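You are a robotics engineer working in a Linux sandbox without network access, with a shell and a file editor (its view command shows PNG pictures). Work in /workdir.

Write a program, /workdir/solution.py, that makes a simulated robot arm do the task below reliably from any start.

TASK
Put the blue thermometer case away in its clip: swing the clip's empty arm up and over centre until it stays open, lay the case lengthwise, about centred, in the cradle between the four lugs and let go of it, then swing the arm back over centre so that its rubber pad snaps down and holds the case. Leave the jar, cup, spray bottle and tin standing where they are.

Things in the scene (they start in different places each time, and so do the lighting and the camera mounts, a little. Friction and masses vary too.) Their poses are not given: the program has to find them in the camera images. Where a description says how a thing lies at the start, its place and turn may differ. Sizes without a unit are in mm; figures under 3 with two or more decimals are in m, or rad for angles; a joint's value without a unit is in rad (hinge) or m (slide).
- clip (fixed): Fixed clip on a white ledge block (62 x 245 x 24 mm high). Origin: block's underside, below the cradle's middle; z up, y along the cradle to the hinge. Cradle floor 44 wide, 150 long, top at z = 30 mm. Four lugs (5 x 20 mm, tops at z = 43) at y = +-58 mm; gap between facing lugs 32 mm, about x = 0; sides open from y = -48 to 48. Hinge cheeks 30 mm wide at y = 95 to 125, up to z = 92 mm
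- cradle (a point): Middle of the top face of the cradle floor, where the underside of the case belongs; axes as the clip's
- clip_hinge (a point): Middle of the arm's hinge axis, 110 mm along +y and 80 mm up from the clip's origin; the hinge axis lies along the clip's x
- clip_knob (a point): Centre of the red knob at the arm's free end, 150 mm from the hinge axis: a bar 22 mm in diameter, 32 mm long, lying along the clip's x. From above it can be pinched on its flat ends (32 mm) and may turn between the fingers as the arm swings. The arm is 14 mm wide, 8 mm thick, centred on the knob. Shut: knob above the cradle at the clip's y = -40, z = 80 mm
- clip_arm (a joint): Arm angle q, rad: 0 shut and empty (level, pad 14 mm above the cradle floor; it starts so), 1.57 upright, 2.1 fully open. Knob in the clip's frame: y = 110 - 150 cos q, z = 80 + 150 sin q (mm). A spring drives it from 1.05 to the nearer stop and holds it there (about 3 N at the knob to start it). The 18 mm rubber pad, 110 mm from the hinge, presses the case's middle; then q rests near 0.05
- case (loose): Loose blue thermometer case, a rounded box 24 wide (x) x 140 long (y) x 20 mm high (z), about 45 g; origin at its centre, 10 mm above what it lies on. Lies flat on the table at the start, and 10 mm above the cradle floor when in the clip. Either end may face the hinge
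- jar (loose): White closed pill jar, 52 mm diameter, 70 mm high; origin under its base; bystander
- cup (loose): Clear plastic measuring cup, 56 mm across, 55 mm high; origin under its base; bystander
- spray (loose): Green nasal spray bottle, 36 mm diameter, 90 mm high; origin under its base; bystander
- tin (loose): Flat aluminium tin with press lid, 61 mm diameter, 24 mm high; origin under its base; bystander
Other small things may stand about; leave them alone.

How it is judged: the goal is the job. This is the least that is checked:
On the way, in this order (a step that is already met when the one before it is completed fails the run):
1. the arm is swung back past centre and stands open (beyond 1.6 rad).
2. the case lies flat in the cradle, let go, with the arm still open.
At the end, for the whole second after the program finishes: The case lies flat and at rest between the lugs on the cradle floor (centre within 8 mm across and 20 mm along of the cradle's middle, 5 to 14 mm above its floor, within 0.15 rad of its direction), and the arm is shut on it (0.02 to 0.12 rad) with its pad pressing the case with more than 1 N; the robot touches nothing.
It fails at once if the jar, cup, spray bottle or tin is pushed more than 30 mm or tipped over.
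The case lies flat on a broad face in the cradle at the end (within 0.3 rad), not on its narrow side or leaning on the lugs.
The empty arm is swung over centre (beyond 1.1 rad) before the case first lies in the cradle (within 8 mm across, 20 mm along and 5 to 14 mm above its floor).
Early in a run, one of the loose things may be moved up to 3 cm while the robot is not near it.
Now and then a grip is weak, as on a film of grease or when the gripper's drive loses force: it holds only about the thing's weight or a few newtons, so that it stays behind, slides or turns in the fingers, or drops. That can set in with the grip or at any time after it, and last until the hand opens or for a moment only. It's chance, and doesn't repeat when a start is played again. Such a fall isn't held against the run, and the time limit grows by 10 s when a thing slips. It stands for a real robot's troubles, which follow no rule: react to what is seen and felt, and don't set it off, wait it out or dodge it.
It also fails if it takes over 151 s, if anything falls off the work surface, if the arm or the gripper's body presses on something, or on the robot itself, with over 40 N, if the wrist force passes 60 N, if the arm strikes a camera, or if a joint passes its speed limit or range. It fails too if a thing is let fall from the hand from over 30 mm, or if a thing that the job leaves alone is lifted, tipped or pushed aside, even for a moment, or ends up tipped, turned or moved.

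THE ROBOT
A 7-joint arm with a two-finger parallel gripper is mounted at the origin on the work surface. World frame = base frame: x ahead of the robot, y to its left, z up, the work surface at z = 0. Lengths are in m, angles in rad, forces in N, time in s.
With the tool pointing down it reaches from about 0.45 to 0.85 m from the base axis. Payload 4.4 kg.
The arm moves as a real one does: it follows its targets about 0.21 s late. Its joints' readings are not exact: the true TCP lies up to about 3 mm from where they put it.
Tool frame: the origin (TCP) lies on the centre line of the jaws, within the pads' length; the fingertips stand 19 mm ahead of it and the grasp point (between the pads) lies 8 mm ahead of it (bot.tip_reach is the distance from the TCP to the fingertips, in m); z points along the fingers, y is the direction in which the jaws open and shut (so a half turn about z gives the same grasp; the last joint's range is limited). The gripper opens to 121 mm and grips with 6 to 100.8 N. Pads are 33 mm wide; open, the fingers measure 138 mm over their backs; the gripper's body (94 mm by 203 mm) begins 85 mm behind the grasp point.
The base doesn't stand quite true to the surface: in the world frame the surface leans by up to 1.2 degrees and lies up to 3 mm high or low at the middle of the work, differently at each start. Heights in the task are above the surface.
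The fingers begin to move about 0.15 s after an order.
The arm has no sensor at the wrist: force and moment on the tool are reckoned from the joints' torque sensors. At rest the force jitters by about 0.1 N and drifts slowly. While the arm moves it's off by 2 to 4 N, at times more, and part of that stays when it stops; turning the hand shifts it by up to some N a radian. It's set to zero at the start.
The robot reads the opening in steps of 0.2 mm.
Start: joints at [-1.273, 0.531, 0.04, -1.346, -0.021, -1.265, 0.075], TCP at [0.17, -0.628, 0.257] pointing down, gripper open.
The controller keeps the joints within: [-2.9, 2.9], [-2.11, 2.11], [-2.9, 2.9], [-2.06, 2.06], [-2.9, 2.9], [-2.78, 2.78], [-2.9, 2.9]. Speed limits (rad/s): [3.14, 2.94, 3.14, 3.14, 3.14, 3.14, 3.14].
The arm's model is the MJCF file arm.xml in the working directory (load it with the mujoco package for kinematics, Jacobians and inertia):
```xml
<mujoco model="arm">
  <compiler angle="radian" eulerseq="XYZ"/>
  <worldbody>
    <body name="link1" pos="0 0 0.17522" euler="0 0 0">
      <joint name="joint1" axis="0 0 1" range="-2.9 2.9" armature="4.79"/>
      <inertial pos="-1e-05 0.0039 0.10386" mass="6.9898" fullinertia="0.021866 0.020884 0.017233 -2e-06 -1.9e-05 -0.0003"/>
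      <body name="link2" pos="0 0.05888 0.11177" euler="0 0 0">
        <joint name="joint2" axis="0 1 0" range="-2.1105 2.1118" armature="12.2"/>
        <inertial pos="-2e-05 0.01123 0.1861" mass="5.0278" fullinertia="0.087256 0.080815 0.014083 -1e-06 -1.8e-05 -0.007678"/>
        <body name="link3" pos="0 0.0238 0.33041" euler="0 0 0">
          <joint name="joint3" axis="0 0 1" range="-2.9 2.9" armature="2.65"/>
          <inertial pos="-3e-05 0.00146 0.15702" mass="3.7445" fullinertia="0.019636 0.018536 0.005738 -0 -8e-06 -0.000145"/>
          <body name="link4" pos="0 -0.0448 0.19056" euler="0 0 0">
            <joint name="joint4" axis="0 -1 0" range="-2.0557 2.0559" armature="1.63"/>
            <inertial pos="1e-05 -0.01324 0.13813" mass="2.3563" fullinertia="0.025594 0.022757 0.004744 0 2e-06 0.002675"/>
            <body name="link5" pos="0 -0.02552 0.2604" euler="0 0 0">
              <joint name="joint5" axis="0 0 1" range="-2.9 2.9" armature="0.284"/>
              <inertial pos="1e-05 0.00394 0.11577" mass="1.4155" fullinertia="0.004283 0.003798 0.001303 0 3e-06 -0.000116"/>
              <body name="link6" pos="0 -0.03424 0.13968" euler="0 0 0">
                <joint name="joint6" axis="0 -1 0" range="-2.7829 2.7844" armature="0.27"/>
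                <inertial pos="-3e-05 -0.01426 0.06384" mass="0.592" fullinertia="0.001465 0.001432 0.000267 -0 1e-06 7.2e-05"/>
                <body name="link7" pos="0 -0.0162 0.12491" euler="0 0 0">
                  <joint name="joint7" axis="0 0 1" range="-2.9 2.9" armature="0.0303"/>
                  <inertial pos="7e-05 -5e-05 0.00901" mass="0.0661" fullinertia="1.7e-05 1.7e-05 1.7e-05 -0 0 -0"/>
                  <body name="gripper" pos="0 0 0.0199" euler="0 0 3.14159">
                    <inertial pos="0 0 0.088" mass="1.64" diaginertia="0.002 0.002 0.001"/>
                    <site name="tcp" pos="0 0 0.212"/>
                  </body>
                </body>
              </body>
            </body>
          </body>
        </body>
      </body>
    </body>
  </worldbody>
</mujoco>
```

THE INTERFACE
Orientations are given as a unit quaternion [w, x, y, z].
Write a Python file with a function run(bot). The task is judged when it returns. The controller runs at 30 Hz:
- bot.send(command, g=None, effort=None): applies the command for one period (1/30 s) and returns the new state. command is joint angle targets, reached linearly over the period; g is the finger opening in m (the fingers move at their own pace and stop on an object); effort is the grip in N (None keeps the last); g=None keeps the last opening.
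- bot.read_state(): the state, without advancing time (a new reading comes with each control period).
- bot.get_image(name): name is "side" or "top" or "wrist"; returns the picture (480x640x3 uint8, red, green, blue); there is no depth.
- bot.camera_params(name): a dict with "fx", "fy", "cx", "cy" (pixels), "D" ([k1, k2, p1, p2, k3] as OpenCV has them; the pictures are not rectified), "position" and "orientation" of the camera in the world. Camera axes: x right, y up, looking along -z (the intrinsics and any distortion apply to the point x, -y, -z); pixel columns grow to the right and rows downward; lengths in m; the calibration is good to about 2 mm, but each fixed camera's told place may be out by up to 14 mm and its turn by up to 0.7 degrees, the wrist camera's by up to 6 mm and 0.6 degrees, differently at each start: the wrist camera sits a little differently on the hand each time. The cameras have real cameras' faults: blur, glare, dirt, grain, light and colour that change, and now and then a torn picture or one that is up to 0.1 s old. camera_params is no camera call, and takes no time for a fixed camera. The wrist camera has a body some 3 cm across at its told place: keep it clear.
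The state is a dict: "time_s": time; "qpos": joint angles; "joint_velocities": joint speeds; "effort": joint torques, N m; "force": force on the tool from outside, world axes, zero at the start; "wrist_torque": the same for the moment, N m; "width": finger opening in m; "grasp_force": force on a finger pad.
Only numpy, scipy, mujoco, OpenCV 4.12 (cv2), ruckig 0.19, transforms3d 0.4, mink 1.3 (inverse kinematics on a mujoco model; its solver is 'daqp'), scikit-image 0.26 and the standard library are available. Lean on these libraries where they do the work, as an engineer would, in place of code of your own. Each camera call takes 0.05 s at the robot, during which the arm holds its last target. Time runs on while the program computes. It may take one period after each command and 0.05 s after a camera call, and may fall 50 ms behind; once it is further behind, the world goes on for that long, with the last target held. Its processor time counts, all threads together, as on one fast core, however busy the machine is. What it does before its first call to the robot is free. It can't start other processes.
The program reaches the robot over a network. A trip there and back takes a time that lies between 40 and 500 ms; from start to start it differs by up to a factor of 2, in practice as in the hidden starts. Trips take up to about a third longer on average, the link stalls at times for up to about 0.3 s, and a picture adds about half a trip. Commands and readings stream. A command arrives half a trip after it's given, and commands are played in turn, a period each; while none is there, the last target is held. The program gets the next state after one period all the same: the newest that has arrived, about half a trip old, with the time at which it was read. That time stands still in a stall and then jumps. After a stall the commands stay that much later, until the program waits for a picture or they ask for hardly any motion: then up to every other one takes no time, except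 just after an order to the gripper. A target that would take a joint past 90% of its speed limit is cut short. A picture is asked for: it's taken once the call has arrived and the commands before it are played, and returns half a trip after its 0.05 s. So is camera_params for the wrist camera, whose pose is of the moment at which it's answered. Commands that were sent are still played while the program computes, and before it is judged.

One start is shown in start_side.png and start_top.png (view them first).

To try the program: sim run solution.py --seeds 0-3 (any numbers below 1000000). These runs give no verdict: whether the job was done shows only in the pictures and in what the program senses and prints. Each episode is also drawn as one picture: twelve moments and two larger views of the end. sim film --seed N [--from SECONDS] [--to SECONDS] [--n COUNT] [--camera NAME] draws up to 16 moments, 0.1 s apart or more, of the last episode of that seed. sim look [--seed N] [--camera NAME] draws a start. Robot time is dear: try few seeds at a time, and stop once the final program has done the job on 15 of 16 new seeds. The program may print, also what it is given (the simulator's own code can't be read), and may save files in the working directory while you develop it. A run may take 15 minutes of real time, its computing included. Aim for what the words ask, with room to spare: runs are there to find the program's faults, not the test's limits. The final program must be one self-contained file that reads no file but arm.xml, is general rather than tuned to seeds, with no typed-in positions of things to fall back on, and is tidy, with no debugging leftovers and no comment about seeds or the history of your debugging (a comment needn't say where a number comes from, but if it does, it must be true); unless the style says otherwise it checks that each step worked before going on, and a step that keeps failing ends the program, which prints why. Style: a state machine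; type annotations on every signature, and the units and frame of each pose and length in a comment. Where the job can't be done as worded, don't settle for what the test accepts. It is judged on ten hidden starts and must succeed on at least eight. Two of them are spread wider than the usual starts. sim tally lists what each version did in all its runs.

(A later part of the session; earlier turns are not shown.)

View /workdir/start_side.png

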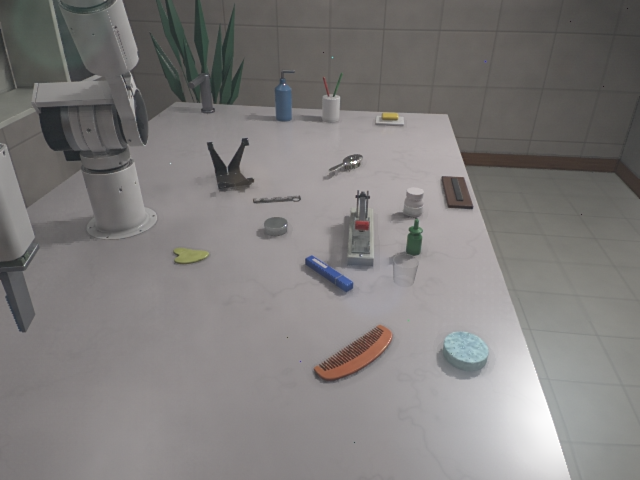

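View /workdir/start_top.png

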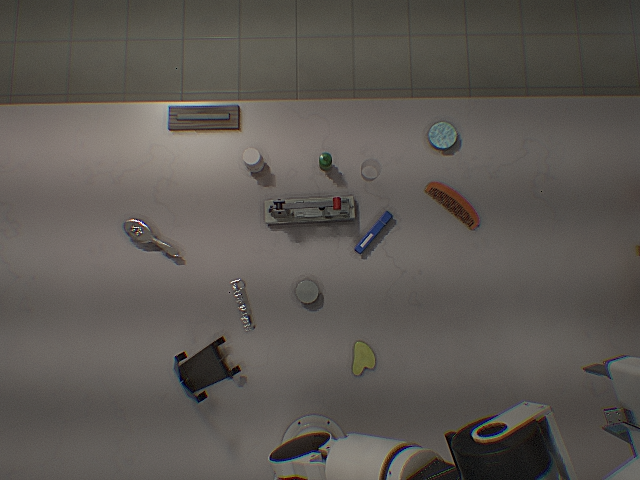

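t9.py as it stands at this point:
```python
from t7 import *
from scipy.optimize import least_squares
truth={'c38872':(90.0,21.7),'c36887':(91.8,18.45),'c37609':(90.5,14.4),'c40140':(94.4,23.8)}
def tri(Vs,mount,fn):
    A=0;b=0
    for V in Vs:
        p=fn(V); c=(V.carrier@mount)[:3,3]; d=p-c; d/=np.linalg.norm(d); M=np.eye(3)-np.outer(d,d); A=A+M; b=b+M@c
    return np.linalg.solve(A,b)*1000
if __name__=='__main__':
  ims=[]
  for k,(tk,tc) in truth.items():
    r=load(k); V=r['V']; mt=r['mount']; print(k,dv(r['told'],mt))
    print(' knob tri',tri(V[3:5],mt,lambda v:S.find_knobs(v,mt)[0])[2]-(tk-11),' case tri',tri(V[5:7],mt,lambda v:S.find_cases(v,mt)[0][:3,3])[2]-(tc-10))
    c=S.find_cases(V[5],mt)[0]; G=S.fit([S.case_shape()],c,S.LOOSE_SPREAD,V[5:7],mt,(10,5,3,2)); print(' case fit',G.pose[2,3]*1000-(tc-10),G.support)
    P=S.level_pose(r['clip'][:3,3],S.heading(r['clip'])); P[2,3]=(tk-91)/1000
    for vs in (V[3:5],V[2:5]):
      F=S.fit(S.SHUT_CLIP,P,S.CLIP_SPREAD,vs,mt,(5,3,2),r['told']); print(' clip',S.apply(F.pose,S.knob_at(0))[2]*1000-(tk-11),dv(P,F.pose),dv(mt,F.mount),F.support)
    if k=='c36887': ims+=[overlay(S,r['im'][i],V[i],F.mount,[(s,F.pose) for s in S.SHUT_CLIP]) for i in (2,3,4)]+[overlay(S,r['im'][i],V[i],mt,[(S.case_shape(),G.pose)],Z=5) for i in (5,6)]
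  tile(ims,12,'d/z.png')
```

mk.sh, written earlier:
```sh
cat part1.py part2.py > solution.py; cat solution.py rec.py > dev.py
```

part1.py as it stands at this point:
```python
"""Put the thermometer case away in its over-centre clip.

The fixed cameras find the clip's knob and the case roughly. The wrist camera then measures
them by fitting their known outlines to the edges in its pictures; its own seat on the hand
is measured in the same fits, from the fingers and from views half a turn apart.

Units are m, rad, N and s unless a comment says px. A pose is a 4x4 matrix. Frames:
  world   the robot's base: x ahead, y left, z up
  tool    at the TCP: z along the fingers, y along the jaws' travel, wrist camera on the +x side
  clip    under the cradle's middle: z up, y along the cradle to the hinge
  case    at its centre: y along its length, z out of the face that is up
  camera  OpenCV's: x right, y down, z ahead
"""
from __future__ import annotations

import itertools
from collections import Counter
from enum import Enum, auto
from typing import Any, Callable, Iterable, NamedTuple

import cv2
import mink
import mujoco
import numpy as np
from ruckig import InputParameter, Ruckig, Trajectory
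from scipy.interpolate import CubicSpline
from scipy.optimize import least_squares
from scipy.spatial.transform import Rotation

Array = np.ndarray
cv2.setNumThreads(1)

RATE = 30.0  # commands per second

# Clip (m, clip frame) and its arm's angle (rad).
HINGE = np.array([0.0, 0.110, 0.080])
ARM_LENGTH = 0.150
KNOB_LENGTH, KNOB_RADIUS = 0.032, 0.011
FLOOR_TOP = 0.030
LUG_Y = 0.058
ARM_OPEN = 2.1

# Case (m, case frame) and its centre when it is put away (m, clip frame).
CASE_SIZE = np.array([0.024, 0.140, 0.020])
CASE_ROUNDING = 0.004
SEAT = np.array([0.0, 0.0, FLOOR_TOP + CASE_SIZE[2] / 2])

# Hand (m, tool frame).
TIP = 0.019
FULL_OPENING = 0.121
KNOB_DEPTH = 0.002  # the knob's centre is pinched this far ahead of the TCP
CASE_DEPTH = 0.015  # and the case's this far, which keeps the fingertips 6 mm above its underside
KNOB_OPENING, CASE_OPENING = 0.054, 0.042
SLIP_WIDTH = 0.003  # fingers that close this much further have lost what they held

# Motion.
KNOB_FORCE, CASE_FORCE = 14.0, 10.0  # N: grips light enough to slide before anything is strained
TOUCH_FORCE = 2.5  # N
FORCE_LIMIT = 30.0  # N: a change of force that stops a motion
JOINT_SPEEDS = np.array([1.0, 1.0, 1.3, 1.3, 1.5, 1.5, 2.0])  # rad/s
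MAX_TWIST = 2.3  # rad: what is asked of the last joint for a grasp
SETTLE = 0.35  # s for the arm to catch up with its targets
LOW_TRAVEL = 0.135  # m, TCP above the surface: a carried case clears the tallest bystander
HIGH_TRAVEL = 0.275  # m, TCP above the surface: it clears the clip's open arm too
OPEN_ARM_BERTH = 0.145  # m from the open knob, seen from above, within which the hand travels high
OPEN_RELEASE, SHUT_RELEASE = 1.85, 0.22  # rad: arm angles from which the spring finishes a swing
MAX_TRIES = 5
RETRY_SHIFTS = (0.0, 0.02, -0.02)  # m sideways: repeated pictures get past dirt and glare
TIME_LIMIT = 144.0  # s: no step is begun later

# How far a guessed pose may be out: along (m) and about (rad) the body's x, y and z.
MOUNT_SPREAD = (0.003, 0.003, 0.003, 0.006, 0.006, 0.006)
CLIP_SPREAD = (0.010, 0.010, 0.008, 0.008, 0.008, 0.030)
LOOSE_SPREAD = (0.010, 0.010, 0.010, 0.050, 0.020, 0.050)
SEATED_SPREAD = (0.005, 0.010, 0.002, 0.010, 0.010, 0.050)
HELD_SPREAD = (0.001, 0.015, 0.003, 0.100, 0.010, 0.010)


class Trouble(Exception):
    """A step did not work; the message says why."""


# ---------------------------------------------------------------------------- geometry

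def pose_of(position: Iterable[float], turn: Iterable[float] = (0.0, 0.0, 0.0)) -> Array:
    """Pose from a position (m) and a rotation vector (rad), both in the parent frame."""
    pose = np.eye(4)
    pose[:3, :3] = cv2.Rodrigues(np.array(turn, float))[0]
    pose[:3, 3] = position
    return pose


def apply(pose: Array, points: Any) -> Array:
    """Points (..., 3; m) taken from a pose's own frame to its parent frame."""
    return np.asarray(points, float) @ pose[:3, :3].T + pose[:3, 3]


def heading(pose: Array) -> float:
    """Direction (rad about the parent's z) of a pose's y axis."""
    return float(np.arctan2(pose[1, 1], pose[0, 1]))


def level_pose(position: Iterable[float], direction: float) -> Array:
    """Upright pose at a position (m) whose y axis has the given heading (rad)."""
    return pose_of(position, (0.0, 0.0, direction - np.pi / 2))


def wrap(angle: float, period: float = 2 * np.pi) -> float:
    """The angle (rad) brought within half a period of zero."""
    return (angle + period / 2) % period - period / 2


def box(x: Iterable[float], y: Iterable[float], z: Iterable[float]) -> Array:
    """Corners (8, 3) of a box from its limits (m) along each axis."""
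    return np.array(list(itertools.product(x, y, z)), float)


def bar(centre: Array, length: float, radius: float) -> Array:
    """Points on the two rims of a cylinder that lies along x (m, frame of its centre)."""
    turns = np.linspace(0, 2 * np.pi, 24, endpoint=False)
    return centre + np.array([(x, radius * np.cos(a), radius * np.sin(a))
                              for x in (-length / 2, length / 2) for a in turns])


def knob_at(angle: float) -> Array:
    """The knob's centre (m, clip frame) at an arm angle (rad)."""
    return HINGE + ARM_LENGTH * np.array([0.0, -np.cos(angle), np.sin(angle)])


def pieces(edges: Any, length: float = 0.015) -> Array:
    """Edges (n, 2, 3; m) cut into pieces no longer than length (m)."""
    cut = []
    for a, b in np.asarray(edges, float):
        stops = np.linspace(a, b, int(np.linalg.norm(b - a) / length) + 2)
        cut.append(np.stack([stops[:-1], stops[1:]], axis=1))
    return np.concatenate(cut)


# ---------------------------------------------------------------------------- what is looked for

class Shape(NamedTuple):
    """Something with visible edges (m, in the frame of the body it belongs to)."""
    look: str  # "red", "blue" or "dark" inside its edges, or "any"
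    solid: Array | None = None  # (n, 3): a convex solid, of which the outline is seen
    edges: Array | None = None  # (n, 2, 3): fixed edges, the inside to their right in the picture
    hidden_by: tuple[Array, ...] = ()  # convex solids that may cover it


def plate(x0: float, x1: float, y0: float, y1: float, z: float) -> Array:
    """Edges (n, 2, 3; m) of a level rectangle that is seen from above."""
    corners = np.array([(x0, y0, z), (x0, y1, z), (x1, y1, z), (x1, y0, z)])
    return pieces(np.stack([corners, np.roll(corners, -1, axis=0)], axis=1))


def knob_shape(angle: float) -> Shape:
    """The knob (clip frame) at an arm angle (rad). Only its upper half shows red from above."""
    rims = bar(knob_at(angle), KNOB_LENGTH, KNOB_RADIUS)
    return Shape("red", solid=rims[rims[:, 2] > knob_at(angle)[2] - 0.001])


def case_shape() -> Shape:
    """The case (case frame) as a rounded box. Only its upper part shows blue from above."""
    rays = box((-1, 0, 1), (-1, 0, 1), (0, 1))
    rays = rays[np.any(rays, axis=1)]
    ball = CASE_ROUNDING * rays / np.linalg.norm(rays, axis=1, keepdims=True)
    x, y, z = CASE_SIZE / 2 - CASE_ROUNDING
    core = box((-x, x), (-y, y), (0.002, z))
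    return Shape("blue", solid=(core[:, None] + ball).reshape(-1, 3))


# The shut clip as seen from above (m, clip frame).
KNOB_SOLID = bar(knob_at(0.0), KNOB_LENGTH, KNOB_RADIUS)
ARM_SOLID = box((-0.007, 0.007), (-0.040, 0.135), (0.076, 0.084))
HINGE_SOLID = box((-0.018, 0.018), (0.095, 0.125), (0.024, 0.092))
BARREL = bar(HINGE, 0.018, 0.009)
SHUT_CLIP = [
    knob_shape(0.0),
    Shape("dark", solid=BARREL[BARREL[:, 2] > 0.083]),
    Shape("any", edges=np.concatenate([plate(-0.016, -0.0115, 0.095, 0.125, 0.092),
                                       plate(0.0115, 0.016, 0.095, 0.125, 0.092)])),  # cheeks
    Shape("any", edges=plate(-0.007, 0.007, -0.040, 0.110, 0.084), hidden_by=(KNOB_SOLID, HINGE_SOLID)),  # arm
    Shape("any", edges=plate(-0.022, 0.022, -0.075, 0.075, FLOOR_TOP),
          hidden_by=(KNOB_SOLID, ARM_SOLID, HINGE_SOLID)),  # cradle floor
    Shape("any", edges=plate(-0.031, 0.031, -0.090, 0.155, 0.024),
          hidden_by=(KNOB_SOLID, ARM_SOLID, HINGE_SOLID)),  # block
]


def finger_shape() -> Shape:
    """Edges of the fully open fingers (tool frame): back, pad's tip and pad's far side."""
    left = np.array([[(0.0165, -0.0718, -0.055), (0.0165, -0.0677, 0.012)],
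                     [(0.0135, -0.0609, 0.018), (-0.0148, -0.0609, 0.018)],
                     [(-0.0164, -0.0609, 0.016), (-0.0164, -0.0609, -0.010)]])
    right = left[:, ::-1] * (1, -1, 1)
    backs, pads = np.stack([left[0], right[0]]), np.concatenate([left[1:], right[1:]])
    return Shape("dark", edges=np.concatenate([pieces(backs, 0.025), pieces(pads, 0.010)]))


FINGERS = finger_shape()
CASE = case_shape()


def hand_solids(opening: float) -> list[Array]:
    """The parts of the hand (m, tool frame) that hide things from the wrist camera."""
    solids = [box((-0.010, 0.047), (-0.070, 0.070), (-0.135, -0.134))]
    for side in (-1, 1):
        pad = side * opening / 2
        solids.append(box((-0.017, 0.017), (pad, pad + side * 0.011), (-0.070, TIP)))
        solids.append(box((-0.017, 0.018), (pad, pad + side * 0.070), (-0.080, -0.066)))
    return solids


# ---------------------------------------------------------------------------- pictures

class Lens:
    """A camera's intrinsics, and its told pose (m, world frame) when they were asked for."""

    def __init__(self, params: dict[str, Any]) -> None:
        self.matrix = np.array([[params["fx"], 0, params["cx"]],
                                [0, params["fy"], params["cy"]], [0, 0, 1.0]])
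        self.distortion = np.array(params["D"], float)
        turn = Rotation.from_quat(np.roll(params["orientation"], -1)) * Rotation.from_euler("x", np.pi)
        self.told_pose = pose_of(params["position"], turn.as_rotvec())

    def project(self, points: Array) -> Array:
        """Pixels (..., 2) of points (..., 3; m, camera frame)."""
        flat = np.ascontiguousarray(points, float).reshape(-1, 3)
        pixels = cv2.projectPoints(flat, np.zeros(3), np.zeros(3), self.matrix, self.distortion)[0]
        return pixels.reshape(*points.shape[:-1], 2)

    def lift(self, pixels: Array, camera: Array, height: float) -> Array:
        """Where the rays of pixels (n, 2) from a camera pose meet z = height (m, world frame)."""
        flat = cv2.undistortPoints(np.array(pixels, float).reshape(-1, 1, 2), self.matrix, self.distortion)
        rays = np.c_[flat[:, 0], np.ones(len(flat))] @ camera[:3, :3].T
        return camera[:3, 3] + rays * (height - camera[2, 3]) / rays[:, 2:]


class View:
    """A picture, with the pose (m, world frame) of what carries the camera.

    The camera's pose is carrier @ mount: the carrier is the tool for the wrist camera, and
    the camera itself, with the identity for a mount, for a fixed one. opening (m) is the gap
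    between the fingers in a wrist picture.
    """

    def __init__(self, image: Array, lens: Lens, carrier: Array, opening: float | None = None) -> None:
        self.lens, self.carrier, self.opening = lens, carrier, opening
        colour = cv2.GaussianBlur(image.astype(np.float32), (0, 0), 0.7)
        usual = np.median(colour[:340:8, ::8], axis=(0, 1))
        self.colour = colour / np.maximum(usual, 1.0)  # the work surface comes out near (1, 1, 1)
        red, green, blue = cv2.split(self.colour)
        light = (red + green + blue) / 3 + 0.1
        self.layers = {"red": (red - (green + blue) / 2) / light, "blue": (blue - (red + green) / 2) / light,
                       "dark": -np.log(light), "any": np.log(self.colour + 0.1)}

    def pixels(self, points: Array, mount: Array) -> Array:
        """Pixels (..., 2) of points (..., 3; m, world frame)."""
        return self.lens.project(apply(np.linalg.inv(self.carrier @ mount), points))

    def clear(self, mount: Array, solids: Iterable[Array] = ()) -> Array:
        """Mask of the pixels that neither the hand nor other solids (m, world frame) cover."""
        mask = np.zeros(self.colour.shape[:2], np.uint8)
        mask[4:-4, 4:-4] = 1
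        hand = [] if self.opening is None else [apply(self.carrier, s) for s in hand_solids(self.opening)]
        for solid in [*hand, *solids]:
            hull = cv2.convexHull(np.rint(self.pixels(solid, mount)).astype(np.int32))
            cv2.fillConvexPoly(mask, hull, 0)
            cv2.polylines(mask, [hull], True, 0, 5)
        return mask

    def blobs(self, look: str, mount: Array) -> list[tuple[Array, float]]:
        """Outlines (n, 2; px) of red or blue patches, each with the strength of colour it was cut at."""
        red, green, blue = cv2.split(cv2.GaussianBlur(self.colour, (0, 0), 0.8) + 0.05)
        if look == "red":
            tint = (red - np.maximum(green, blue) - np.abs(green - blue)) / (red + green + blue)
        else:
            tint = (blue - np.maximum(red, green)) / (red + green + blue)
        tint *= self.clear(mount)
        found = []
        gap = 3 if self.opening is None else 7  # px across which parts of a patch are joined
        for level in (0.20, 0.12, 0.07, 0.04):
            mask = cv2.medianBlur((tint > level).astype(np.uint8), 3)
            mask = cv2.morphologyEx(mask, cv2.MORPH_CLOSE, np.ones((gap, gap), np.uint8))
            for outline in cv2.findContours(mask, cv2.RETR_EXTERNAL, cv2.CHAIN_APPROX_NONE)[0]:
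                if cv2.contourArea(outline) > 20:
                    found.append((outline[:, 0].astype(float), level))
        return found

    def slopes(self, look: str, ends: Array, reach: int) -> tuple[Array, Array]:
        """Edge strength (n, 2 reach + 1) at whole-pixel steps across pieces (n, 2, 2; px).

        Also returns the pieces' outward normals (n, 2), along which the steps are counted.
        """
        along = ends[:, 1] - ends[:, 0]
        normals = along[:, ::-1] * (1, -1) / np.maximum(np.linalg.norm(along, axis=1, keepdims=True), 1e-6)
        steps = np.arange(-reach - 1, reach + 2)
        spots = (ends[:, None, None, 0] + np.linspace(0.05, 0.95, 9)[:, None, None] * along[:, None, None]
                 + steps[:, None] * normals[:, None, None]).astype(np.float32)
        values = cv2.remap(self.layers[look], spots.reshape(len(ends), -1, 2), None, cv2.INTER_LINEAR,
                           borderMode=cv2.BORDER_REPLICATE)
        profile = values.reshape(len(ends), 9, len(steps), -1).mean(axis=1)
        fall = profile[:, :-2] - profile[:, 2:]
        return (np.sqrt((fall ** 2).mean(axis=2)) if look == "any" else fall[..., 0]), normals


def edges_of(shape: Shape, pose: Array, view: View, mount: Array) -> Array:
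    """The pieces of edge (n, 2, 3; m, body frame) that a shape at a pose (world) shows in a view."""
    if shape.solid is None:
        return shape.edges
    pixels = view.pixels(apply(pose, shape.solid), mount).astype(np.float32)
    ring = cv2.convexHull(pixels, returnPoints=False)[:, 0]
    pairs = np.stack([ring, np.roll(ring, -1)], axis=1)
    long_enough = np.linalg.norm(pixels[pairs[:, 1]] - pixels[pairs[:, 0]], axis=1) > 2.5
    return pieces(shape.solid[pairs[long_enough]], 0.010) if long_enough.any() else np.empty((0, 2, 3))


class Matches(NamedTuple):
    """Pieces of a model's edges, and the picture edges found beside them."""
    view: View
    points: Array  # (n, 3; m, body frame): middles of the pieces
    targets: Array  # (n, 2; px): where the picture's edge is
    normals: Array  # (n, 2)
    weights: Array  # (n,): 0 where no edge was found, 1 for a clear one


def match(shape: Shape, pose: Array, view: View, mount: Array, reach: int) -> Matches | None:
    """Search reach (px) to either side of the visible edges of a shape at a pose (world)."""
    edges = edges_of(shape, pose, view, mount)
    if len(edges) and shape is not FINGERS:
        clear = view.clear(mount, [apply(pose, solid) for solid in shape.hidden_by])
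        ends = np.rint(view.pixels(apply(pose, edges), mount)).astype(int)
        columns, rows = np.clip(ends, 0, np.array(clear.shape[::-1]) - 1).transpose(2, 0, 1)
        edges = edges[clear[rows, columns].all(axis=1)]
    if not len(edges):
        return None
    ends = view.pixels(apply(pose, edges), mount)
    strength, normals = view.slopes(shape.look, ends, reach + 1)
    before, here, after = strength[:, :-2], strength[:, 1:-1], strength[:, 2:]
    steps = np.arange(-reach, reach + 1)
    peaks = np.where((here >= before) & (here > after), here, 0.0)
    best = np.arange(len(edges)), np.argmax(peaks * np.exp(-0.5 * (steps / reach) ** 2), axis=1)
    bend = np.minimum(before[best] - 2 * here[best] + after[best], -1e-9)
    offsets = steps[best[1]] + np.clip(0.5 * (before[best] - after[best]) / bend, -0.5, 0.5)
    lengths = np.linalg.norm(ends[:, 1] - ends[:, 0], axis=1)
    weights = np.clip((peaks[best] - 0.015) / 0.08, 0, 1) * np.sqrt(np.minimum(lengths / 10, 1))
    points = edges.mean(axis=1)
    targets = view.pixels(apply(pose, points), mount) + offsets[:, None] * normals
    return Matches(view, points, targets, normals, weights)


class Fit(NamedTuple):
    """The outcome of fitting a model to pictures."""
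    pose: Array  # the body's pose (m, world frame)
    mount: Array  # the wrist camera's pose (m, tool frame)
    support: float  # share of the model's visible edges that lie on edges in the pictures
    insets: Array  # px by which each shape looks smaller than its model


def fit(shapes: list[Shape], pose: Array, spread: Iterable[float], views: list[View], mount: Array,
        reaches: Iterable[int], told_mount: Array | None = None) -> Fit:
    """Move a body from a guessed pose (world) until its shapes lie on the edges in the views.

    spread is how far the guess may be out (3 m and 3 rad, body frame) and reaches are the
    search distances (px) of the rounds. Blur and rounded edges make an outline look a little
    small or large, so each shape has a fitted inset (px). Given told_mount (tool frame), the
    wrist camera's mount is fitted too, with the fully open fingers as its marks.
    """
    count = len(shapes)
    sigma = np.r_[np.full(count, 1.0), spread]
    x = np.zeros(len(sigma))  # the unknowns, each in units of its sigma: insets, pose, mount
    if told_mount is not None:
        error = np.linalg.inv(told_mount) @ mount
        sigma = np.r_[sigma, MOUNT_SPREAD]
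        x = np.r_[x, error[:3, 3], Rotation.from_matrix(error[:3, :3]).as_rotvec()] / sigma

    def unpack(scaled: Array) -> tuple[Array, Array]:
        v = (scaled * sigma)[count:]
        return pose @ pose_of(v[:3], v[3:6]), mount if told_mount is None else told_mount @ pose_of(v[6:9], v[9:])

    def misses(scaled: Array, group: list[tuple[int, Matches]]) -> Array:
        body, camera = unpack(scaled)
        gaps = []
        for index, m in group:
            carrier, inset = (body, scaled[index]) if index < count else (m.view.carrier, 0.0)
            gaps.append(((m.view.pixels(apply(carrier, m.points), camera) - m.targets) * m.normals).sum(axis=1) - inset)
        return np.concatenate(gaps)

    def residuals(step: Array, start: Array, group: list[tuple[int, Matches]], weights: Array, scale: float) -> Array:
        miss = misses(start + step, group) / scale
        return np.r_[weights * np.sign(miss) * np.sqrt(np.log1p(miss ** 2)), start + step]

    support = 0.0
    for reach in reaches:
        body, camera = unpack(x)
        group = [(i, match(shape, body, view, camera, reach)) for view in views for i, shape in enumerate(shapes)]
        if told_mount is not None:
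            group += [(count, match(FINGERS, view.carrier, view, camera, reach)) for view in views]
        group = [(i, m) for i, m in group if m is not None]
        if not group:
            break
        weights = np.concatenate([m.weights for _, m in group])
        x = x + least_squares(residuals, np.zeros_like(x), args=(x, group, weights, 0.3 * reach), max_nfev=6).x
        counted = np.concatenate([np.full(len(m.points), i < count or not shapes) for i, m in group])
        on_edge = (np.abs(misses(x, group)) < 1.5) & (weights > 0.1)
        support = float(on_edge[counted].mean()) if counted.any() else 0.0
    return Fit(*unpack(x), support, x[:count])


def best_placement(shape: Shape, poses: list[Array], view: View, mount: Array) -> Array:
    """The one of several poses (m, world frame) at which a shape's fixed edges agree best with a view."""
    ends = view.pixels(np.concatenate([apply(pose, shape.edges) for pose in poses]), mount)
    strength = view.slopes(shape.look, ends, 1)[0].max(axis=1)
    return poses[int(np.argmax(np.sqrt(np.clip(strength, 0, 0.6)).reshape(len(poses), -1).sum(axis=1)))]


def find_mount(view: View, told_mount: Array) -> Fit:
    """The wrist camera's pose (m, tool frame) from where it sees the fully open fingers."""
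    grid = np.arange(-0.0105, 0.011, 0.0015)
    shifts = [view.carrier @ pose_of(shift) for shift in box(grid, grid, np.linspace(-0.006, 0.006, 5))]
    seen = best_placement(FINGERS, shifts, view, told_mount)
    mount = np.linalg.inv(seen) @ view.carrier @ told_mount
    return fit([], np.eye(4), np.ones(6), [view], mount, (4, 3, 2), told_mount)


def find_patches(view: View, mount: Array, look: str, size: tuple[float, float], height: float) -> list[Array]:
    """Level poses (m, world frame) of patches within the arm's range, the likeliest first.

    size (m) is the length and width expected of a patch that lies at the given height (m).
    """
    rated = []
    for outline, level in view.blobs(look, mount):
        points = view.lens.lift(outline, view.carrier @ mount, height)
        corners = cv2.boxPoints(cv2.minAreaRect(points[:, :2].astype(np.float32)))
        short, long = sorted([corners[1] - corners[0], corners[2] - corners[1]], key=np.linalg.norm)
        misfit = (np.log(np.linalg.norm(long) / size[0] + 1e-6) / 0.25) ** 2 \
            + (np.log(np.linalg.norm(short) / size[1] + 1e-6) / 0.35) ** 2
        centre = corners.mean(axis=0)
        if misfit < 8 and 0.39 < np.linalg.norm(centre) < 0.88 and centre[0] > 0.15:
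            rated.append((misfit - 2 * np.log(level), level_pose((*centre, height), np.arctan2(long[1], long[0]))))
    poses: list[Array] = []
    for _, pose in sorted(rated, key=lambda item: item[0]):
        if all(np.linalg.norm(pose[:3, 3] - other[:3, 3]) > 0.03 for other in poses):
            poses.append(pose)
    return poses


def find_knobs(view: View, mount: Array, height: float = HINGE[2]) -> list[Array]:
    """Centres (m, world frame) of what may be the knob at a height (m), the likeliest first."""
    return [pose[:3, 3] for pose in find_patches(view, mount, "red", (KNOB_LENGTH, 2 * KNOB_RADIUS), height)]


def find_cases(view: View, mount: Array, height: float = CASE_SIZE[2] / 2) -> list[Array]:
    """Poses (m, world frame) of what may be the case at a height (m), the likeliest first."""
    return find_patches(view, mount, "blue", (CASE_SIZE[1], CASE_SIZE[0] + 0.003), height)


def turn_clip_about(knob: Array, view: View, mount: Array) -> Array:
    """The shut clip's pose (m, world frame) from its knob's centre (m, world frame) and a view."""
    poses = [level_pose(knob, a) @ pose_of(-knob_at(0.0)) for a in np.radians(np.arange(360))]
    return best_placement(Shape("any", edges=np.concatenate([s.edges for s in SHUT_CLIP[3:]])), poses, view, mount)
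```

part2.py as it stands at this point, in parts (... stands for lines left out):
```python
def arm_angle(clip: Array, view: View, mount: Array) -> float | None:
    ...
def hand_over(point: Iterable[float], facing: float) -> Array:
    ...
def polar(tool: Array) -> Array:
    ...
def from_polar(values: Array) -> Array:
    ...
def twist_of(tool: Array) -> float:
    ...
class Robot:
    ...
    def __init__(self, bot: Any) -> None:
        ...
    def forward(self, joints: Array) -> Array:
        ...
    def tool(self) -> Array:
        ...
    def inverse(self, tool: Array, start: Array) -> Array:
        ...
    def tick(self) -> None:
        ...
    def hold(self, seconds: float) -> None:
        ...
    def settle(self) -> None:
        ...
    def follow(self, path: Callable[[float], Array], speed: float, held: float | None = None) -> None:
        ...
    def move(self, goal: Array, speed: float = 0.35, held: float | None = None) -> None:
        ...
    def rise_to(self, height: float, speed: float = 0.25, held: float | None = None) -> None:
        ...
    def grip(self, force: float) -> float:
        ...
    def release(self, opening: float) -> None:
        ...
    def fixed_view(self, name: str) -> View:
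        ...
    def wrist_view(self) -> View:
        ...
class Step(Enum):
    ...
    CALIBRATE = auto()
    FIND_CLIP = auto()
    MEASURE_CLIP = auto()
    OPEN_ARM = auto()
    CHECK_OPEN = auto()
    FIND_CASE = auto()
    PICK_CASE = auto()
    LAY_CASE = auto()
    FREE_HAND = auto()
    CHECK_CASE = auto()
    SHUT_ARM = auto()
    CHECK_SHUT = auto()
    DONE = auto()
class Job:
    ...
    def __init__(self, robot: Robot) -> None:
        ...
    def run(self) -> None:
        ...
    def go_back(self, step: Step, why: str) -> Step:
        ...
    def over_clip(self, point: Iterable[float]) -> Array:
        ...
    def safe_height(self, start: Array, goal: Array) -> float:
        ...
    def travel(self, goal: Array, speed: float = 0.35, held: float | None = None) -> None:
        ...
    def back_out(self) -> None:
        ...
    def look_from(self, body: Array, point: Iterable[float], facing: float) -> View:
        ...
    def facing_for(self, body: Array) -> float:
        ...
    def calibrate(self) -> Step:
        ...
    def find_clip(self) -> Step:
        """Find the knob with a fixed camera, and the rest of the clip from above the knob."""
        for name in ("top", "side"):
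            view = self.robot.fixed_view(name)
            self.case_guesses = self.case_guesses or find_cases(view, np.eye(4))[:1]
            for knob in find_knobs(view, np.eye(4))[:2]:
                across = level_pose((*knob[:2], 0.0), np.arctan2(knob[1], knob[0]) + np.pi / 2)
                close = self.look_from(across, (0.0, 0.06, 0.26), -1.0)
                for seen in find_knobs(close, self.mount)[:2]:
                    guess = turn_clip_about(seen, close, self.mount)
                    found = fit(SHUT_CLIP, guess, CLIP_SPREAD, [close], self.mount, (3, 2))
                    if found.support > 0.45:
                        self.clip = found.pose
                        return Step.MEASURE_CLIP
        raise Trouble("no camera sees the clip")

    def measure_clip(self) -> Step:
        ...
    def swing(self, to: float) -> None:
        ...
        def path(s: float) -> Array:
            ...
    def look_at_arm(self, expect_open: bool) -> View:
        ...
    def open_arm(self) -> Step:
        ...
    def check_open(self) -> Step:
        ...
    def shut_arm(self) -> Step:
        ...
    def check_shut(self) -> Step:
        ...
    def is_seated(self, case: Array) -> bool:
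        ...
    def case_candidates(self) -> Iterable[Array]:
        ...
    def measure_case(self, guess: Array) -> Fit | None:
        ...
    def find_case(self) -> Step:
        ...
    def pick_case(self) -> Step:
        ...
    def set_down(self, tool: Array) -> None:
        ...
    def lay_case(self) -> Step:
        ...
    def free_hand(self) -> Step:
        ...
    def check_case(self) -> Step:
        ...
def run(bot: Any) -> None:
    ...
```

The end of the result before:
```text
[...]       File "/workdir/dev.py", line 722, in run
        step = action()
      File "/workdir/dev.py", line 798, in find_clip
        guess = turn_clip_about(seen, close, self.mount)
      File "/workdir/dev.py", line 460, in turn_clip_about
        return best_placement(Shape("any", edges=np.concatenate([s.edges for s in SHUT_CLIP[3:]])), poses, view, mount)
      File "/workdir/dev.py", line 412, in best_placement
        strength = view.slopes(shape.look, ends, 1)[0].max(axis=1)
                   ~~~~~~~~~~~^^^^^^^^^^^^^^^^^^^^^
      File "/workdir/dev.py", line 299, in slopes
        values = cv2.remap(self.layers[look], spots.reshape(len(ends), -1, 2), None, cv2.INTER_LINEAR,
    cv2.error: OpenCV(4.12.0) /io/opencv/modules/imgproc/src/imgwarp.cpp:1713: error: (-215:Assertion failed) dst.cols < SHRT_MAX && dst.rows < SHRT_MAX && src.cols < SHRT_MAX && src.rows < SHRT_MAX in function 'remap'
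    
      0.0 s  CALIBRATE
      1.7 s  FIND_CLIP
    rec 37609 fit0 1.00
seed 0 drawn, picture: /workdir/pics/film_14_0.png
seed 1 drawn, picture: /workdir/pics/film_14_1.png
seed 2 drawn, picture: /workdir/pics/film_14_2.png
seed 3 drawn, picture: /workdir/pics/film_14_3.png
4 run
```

```bash
cd /workdir; python - <<'E'
s=open('part1.py').read()
def rep(a,b):
    global s
    assert a in s,a
    s=s.replace(a,b)
rep('''    return best_placement(Shape("any", edges=np.concatenate([s.edges for s in SHUT_CLIP[3:]])), poses, view, mount)''','''    edges = np.concatenate([shape.edges for shape in SHUT_CLIP if shape.edges is not None])
    lengthwise = edges[edges[:, 0, 0] == edges[:, 1, 0]]
    return best_placement(Shape("any", edges=lengthwise[::2]), poses, view, mount)''')
open('part1.py','w').write(s)
s=open('part2.py').read()
rep('''        for side in (-1, 1):
            along_clip = heading(self.clip) + wrap(heading(guess) - heading(self.clip), np.pi)
            ground = level_pose((*guess[:2, 3], self.clip[2, 3]), along_clip)
            facing = self.facing_for(ground)
            if views and (views[0].carrier @ self.mount - ground)[:3, 3] @ ground[:3, 0] * side > 0:
                side = -side
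''','''        direction, facing = heading(guess), self.facing_for(guess)
        for side in (-1, 1):
            direction += wrap(heading(guess) - direction, np.pi)
            ground = level_pose((*guess[:2, 3], self.clip[2, 3]), direction)
''')
open('part2.py','w').write(s)
E
sh mk.sh; cat > t11.py <<'E'
from t9 import *
import time
for k in list(truth)+[37937,38872,36887,37609]:
    r=load(k); V=r['V'][1]; mt=r['mount']; t=time.process_time()
    g=S.turn_clip_about(S.find_knobs(V,mt)[0],V,mt); f=S.fit(S.SHUT_CLIP,g,S.CLIP_SPREAD,[V],mt,(3,2)); print(k,np.degrees([S.heading(g),S.heading(f.pose),S.heading(r['clip'])]),f.support,time.process_time()-t,
     'wrong turn',[round(S.fit(S.SHUT_CLIP,g@S.pose_of(S.knob_at(0),(0,0,a))@S.pose_of(-S.knob_at(0)),S.CLIP_SPREAD,[V],mt,(3,2)).support,2) for a in (.3,1.5,3.14)])
E
python t11.py && sim run dev.py --seeds 0
```

```text
c38872 [109.     108.4641 108.4477] 0.8482142857142857 0.09825581799999994 wrong turn [0.4, 0.14, 0.34]
c36887 [74.     74.1091 74.1039] 0.8623853211009175 0.09677556799999998 wrong turn [0.31, 0.11, 0.37]
c37609 [93.     93.5767 93.6158] 0.8316831683168316 0.09417379599999998 wrong turn [0.38, 0.17, 0.32]
c40140 [74.     73.6971 73.6274] 0.9325842696629213 0.09234279400000012 wrong turn [0.44, 0.15, 0.34]
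37937 [71.    70.822 90.   ] 0.9482758620689655 0.09097831500000009 wrong turn [0.36, 0.18, 0.51]
38872 [109.     108.4503  90.    ] 0.8376068376068376 0.09099380499999965 wrong turn [0.36, 0.09, 0.48]
36887 [74.     74.0207 90.    ] 0.8157894736842105 0.09146669499999982 wrong turn [0.38, 0.1, 0.58]
37609 [93.     93.6294 90.    ] 0.8508771929824561 0.09145638499999986 wrong turn [0.35, 0.11, 0.4]
seed 0: ran (69.52 s, 0.71 s of it while the program computed)
  peaks (forces smoothed over 0.04 s; joint_speed as a share of its limit): {'wrist_N': 8.72, 'joint_speed': 0.63}
  printed:
      0.0 s  CALIBRATE
      1.6 s  FIND_CLIP
      6.6 s  MEASURE_CLIP
     15.7 s  OPEN_ARM
     25.0 s  CHECK_OPEN
             the clip's arm stands at 2.10 rad
     27.8 s  FIND_CASE
     34.4 s  PICK_CASE
     40.2 s  LAY_CASE
     52.5 s  CHECK_CASE
     55.3 s  SHUT_ARM
     65.4 s  CHECK_SHUT
             the clip's arm stands at 0.06 rad
     67.9 s  Done: the arm is shut on the case.
    rec 37937 fit0 1.00 | fit6 0.95 | fit2 0.82 | fit6 0.77 | case 1.00 [0.5] [  54.2 -286.     7.8] pitch -0.00 | case 1.00 [0.9] [-0.4  1.5 89.2] pitch 0.02 | case 1.00 [0.7] [ 0.  -0.6 41.1] pitch 0.00 | case 0.70 [0.5] [ 0.5 -0.5 41. ] pitch 0.00
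seed 0 drawn, picture: /workdir/pics/film_15_0.png
1 run
```

```bash
cd /workdir; sed -i 's/if found.support > 0.45:/if found.support > 0.55:/' part2.py; sh mk.sh; for s in 17 29 54 72 46 62; do sim run dev.py --seeds $s; done | grep -v '^1 run'
```

```text
seed 17: ran (81.77 s, 0.78 s of it while the program computed)
  peaks (forces smoothed over 0.04 s; joint_speed as a share of its limit): {'wrist_N': 8.45, 'joint_speed': 0.63}
  printed:
      0.0 s  CALIBRATE
      1.6 s  FIND_CLIP
      6.9 s  MEASURE_CLIP
     16.2 s  OPEN_ARM
     25.4 s  CHECK_OPEN
             the clip's arm stands at 2.10 rad
     28.2 s  FIND_CASE
     34.4 s  PICK_CASE
             trouble: it slipped out of the fingers
     40.4 s  FREE_HAND
     42.5 s  FIND_CASE
     47.6 s  PICK_CASE
     53.7 s  LAY_CASE
     64.6 s  CHECK_CASE
     67.4 s  SHUT_ARM
     77.6 s  CHECK_SHUT
             the clip's arm stands at 0.07 rad
     80.1 s  Done: the arm is shut on the case.
    rec 36664 fit0 1.00 | fit6 0.86 | fit2 0.77 | fit6 0.79 | case 1.00 [0.9] [ -69.5 -209.5   11.5] pitch -0.00 | case 1.00 [0.8] [ -69.5 -209.7   11.2] pitch -0.00 | case 1.00 [1.5] [-0.2  0.9 88.6] pitch 0.05 | case 0.97 [0.9] [ 0.3 -0.2 43.2] pitch 0.01 | case 0.83 [0.6] [ 0.6 -0.1 43.1] pitch 0.00
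seed 17 drawn, picture: /workdir/pics/film_16_17.png
seed 29: ran (67.18 s, 0.75 s of it while the program computed)
  peaks (forces smoothed over 0.04 s; joint_speed as a share of its limit): {'wrist_N': 16.1, 'joint_speed': 0.63}
  printed:
      0.0 s  CALIBRATE
      1.6 s  FIND_CLIP
      6.6 s  MEASURE_CLIP
     16.3 s  OPEN_ARM
     25.6 s  CHECK_OPEN
             the clip's arm stands at 2.10 rad
     28.3 s  FIND_CASE
     34.9 s  PICK_CASE
     40.6 s  LAY_CASE
     50.2 s  CHECK_CASE
     52.9 s  SHUT_ARM
     63.1 s  CHECK_SHUT
             the clip's arm stands at 0.08 rad
     65.5 s  Done: the arm is shut on the case.
    rec 39878 fit0 1.00 | fit6 0.90 | fit2 0.85 | fit6 0.78 | case 1.00 [1.] [  17.8 -272.    12.6] pitch -0.00 | case 0.94 [1.2] [-0.1  1.5 89.1] pitch -0.00 | case 1.00 [1.] [-0.  -0.5 41.6] pitch 0.00 | case 0.75 [0.7] [ 0.3  0.4 41.4] pitch 0.00
seed 29 drawn, picture: /workdir/pics/film_17_29.png
seed 54: ran (62.8 s, 0.7 s of it while the program computed)
  peaks (forces smoothed over 0.04 s; joint_speed as a share of its limit): {'wrist_N': 13.73, 'joint_speed': 0.62}
  printed:
      0.0 s  CALIBRATE
      1.2 s  FIND_CLIP
      5.6 s  MEASURE_CLIP
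     14.7 s  OPEN_ARM
     23.7 s  CHECK_OPEN
             the clip's arm stands at 2.10 rad
     26.1 s  FIND_CASE
     32.3 s  PICK_CASE
     38.0 s  LAY_CASE
     46.6 s  CHECK_CASE
     49.1 s  SHUT_ARM
     59.0 s  CHECK_SHUT
             the clip's arm stands at 0.06 rad
     61.3 s  Done: the arm is shut on the case.
    rec 40809 fit0 0.83 | fit6 0.90 | fit2 0.83 | fit6 0.81 | case 1.00 [0.9] [-101.4 -184.5   12.2] pitch -0.01 | case 1.00 [1.2] [-0.2  0.7 89. ] pitch 0.04 | case 0.97 [0.9] [ 0.1 -0.3 41.7] pitch -0.00 | case 0.87 [0.7] [-0.1 -0.1 41.6] pitch -0.00
seed 54 drawn, picture: /workdir/pics/film_18_54.png
seed 72: ran (85.82 s, 0.76 s of it while the program computed)
  peaks (forces smoothed over 0.04 s; joint_speed as a share of its limit): {'wrist_N': 11.61, 'joint_speed': 0.63}
  printed:
      0.0 s  CALIBRATE
      1.3 s  FIND_CLIP
      5.4 s  MEASURE_CLIP
     14.1 s  OPEN_ARM
     23.2 s  CHECK_OPEN
             the clip's arm stands at 1.79 rad
             trouble: the arm is not open
     25.7 s  OPEN_ARM
             trouble: the fingers closed to 0 mm, not on the knob
     28.9 s  CHECK_OPEN
             the clip's arm stands at 1.80 rad
             trouble: the arm is not open
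     32.6 s  OPEN_ARM
             trouble: the fingers closed to 0 mm, not on the knob
     35.9 s  CHECK_OPEN
             the clip's arm stands at 1.79 rad
             trouble: the arm is not open
     39.6 s  OPEN_ARM
             trouble: the fingers closed to 0 mm, not on the knob
     42.7 s  CHECK_OPEN
             the clip's arm stands at 2.10 rad
     46.4 s  FIND_CASE
     52.7 s  PICK_CASE
     58.3 s  LAY_CASE
     69.6 s  CHECK_CASE
     72.1 s  SHUT_ARM
     82.0 s  CHECK_SHUT
             the clip's arm stands at 0.07 rad
     84.3 s  Done: the arm is shut on the case.
    rec 40284 fit0 1.00 | fit6 0.91 | fit2 0.75 | fit6 0.80 | case 1.00 [0.7] [  70.  -159.9   11.4] pitch -0.00 | case 1.00 [0.8] [ 0.   1.3 89.3] pitch 0.02 | case 0.90 [0.7] [ 0.1 -0.4 40.8] pitch 0.00 | case 0.84 [0.1] [-0.2  0.4 40.7] pitch 0.00
seed 72 drawn, picture: /workdir/pics/film_19_72.png
seed 46: ran (62.41 s, 0.77 s of it while the program computed)
  peaks (forces smoothed over 0.04 s; joint_speed as a share of its limit): {'wrist_N': 14.27, 'joint_speed': 0.63}
  printed:
      0.0 s  CALIBRATE
      1.3 s  FIND_CLIP
      6.2 s  MEASURE_CLIP
     14.8 s  OPEN_ARM
     23.8 s  CHECK_OPEN
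             the clip's arm stands at 2.10 rad
     26.3 s  FIND_CASE
     32.1 s  PICK_CASE
     37.7 s  LAY_CASE
     46.1 s  CHECK_CASE
     48.6 s  SHUT_ARM
     58.6 s  CHECK_SHUT
             the clip's arm stands at 0.08 rad
     60.9 s  Done: the arm is shut on the case.
    rec 38560 fit0 0.83 | fit6 0.87 | fit2 0.83 | fit6 0.81 | case 0.99 [1.] [-125.7 -158.6   10.4] pitch 0.01 | case 1.00 [1.] [-0.3  1.4 89.2] pitch 0.02 | case 0.97 [0.8] [ 0.  -0.8 40. ] pitch -0.00 | case 0.86 [0.6] [-0.   0.  39.9] pitch -0.00
seed 46 drawn, picture: /workdir/pics/film_20_46.png
seed 62: ran (68.56 s, 0.72 s of it while the program computed)
  peaks (forces smoothed over 0.04 s; joint_speed as a share of its limit): {'wrist_N': 9.86, 'joint_speed': 0.63}
  printed:
      0.0 s  CALIBRATE
      1.7 s  FIND_CLIP
      7.1 s  MEASURE_CLIP
     16.4 s  OPEN_ARM
     25.7 s  CHECK_OPEN
             the clip's arm stands at 2.10 rad
     28.4 s  FIND_CASE
     35.5 s  PICK_CASE
     41.2 s  LAY_CASE
     51.2 s  CHECK_CASE
     54.1 s  SHUT_ARM
     64.3 s  CHECK_SHUT
             the clip's arm stands at 0.07 rad
     66.9 s  Done: the arm is shut on the case.
    rec 36050 fit0 0.78 | fit6 0.91 | fit2 0.84 | fit6 0.83 | case 1.00 [1.] [-220.6 -157.8   11.4] pitch -0.01 | case 1.00 [1.] [-0.   1.2 89.1] pitch -0.03 | case 0.95 [0.7] [ 0.  -0.2 40.4] pitch -0.00 | case 0.72 [0.4] [ 0.3  0.6 40.3] pitch -0.00
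seed 62 drawn, picture: /workdir/pics/film_21_62.png
```

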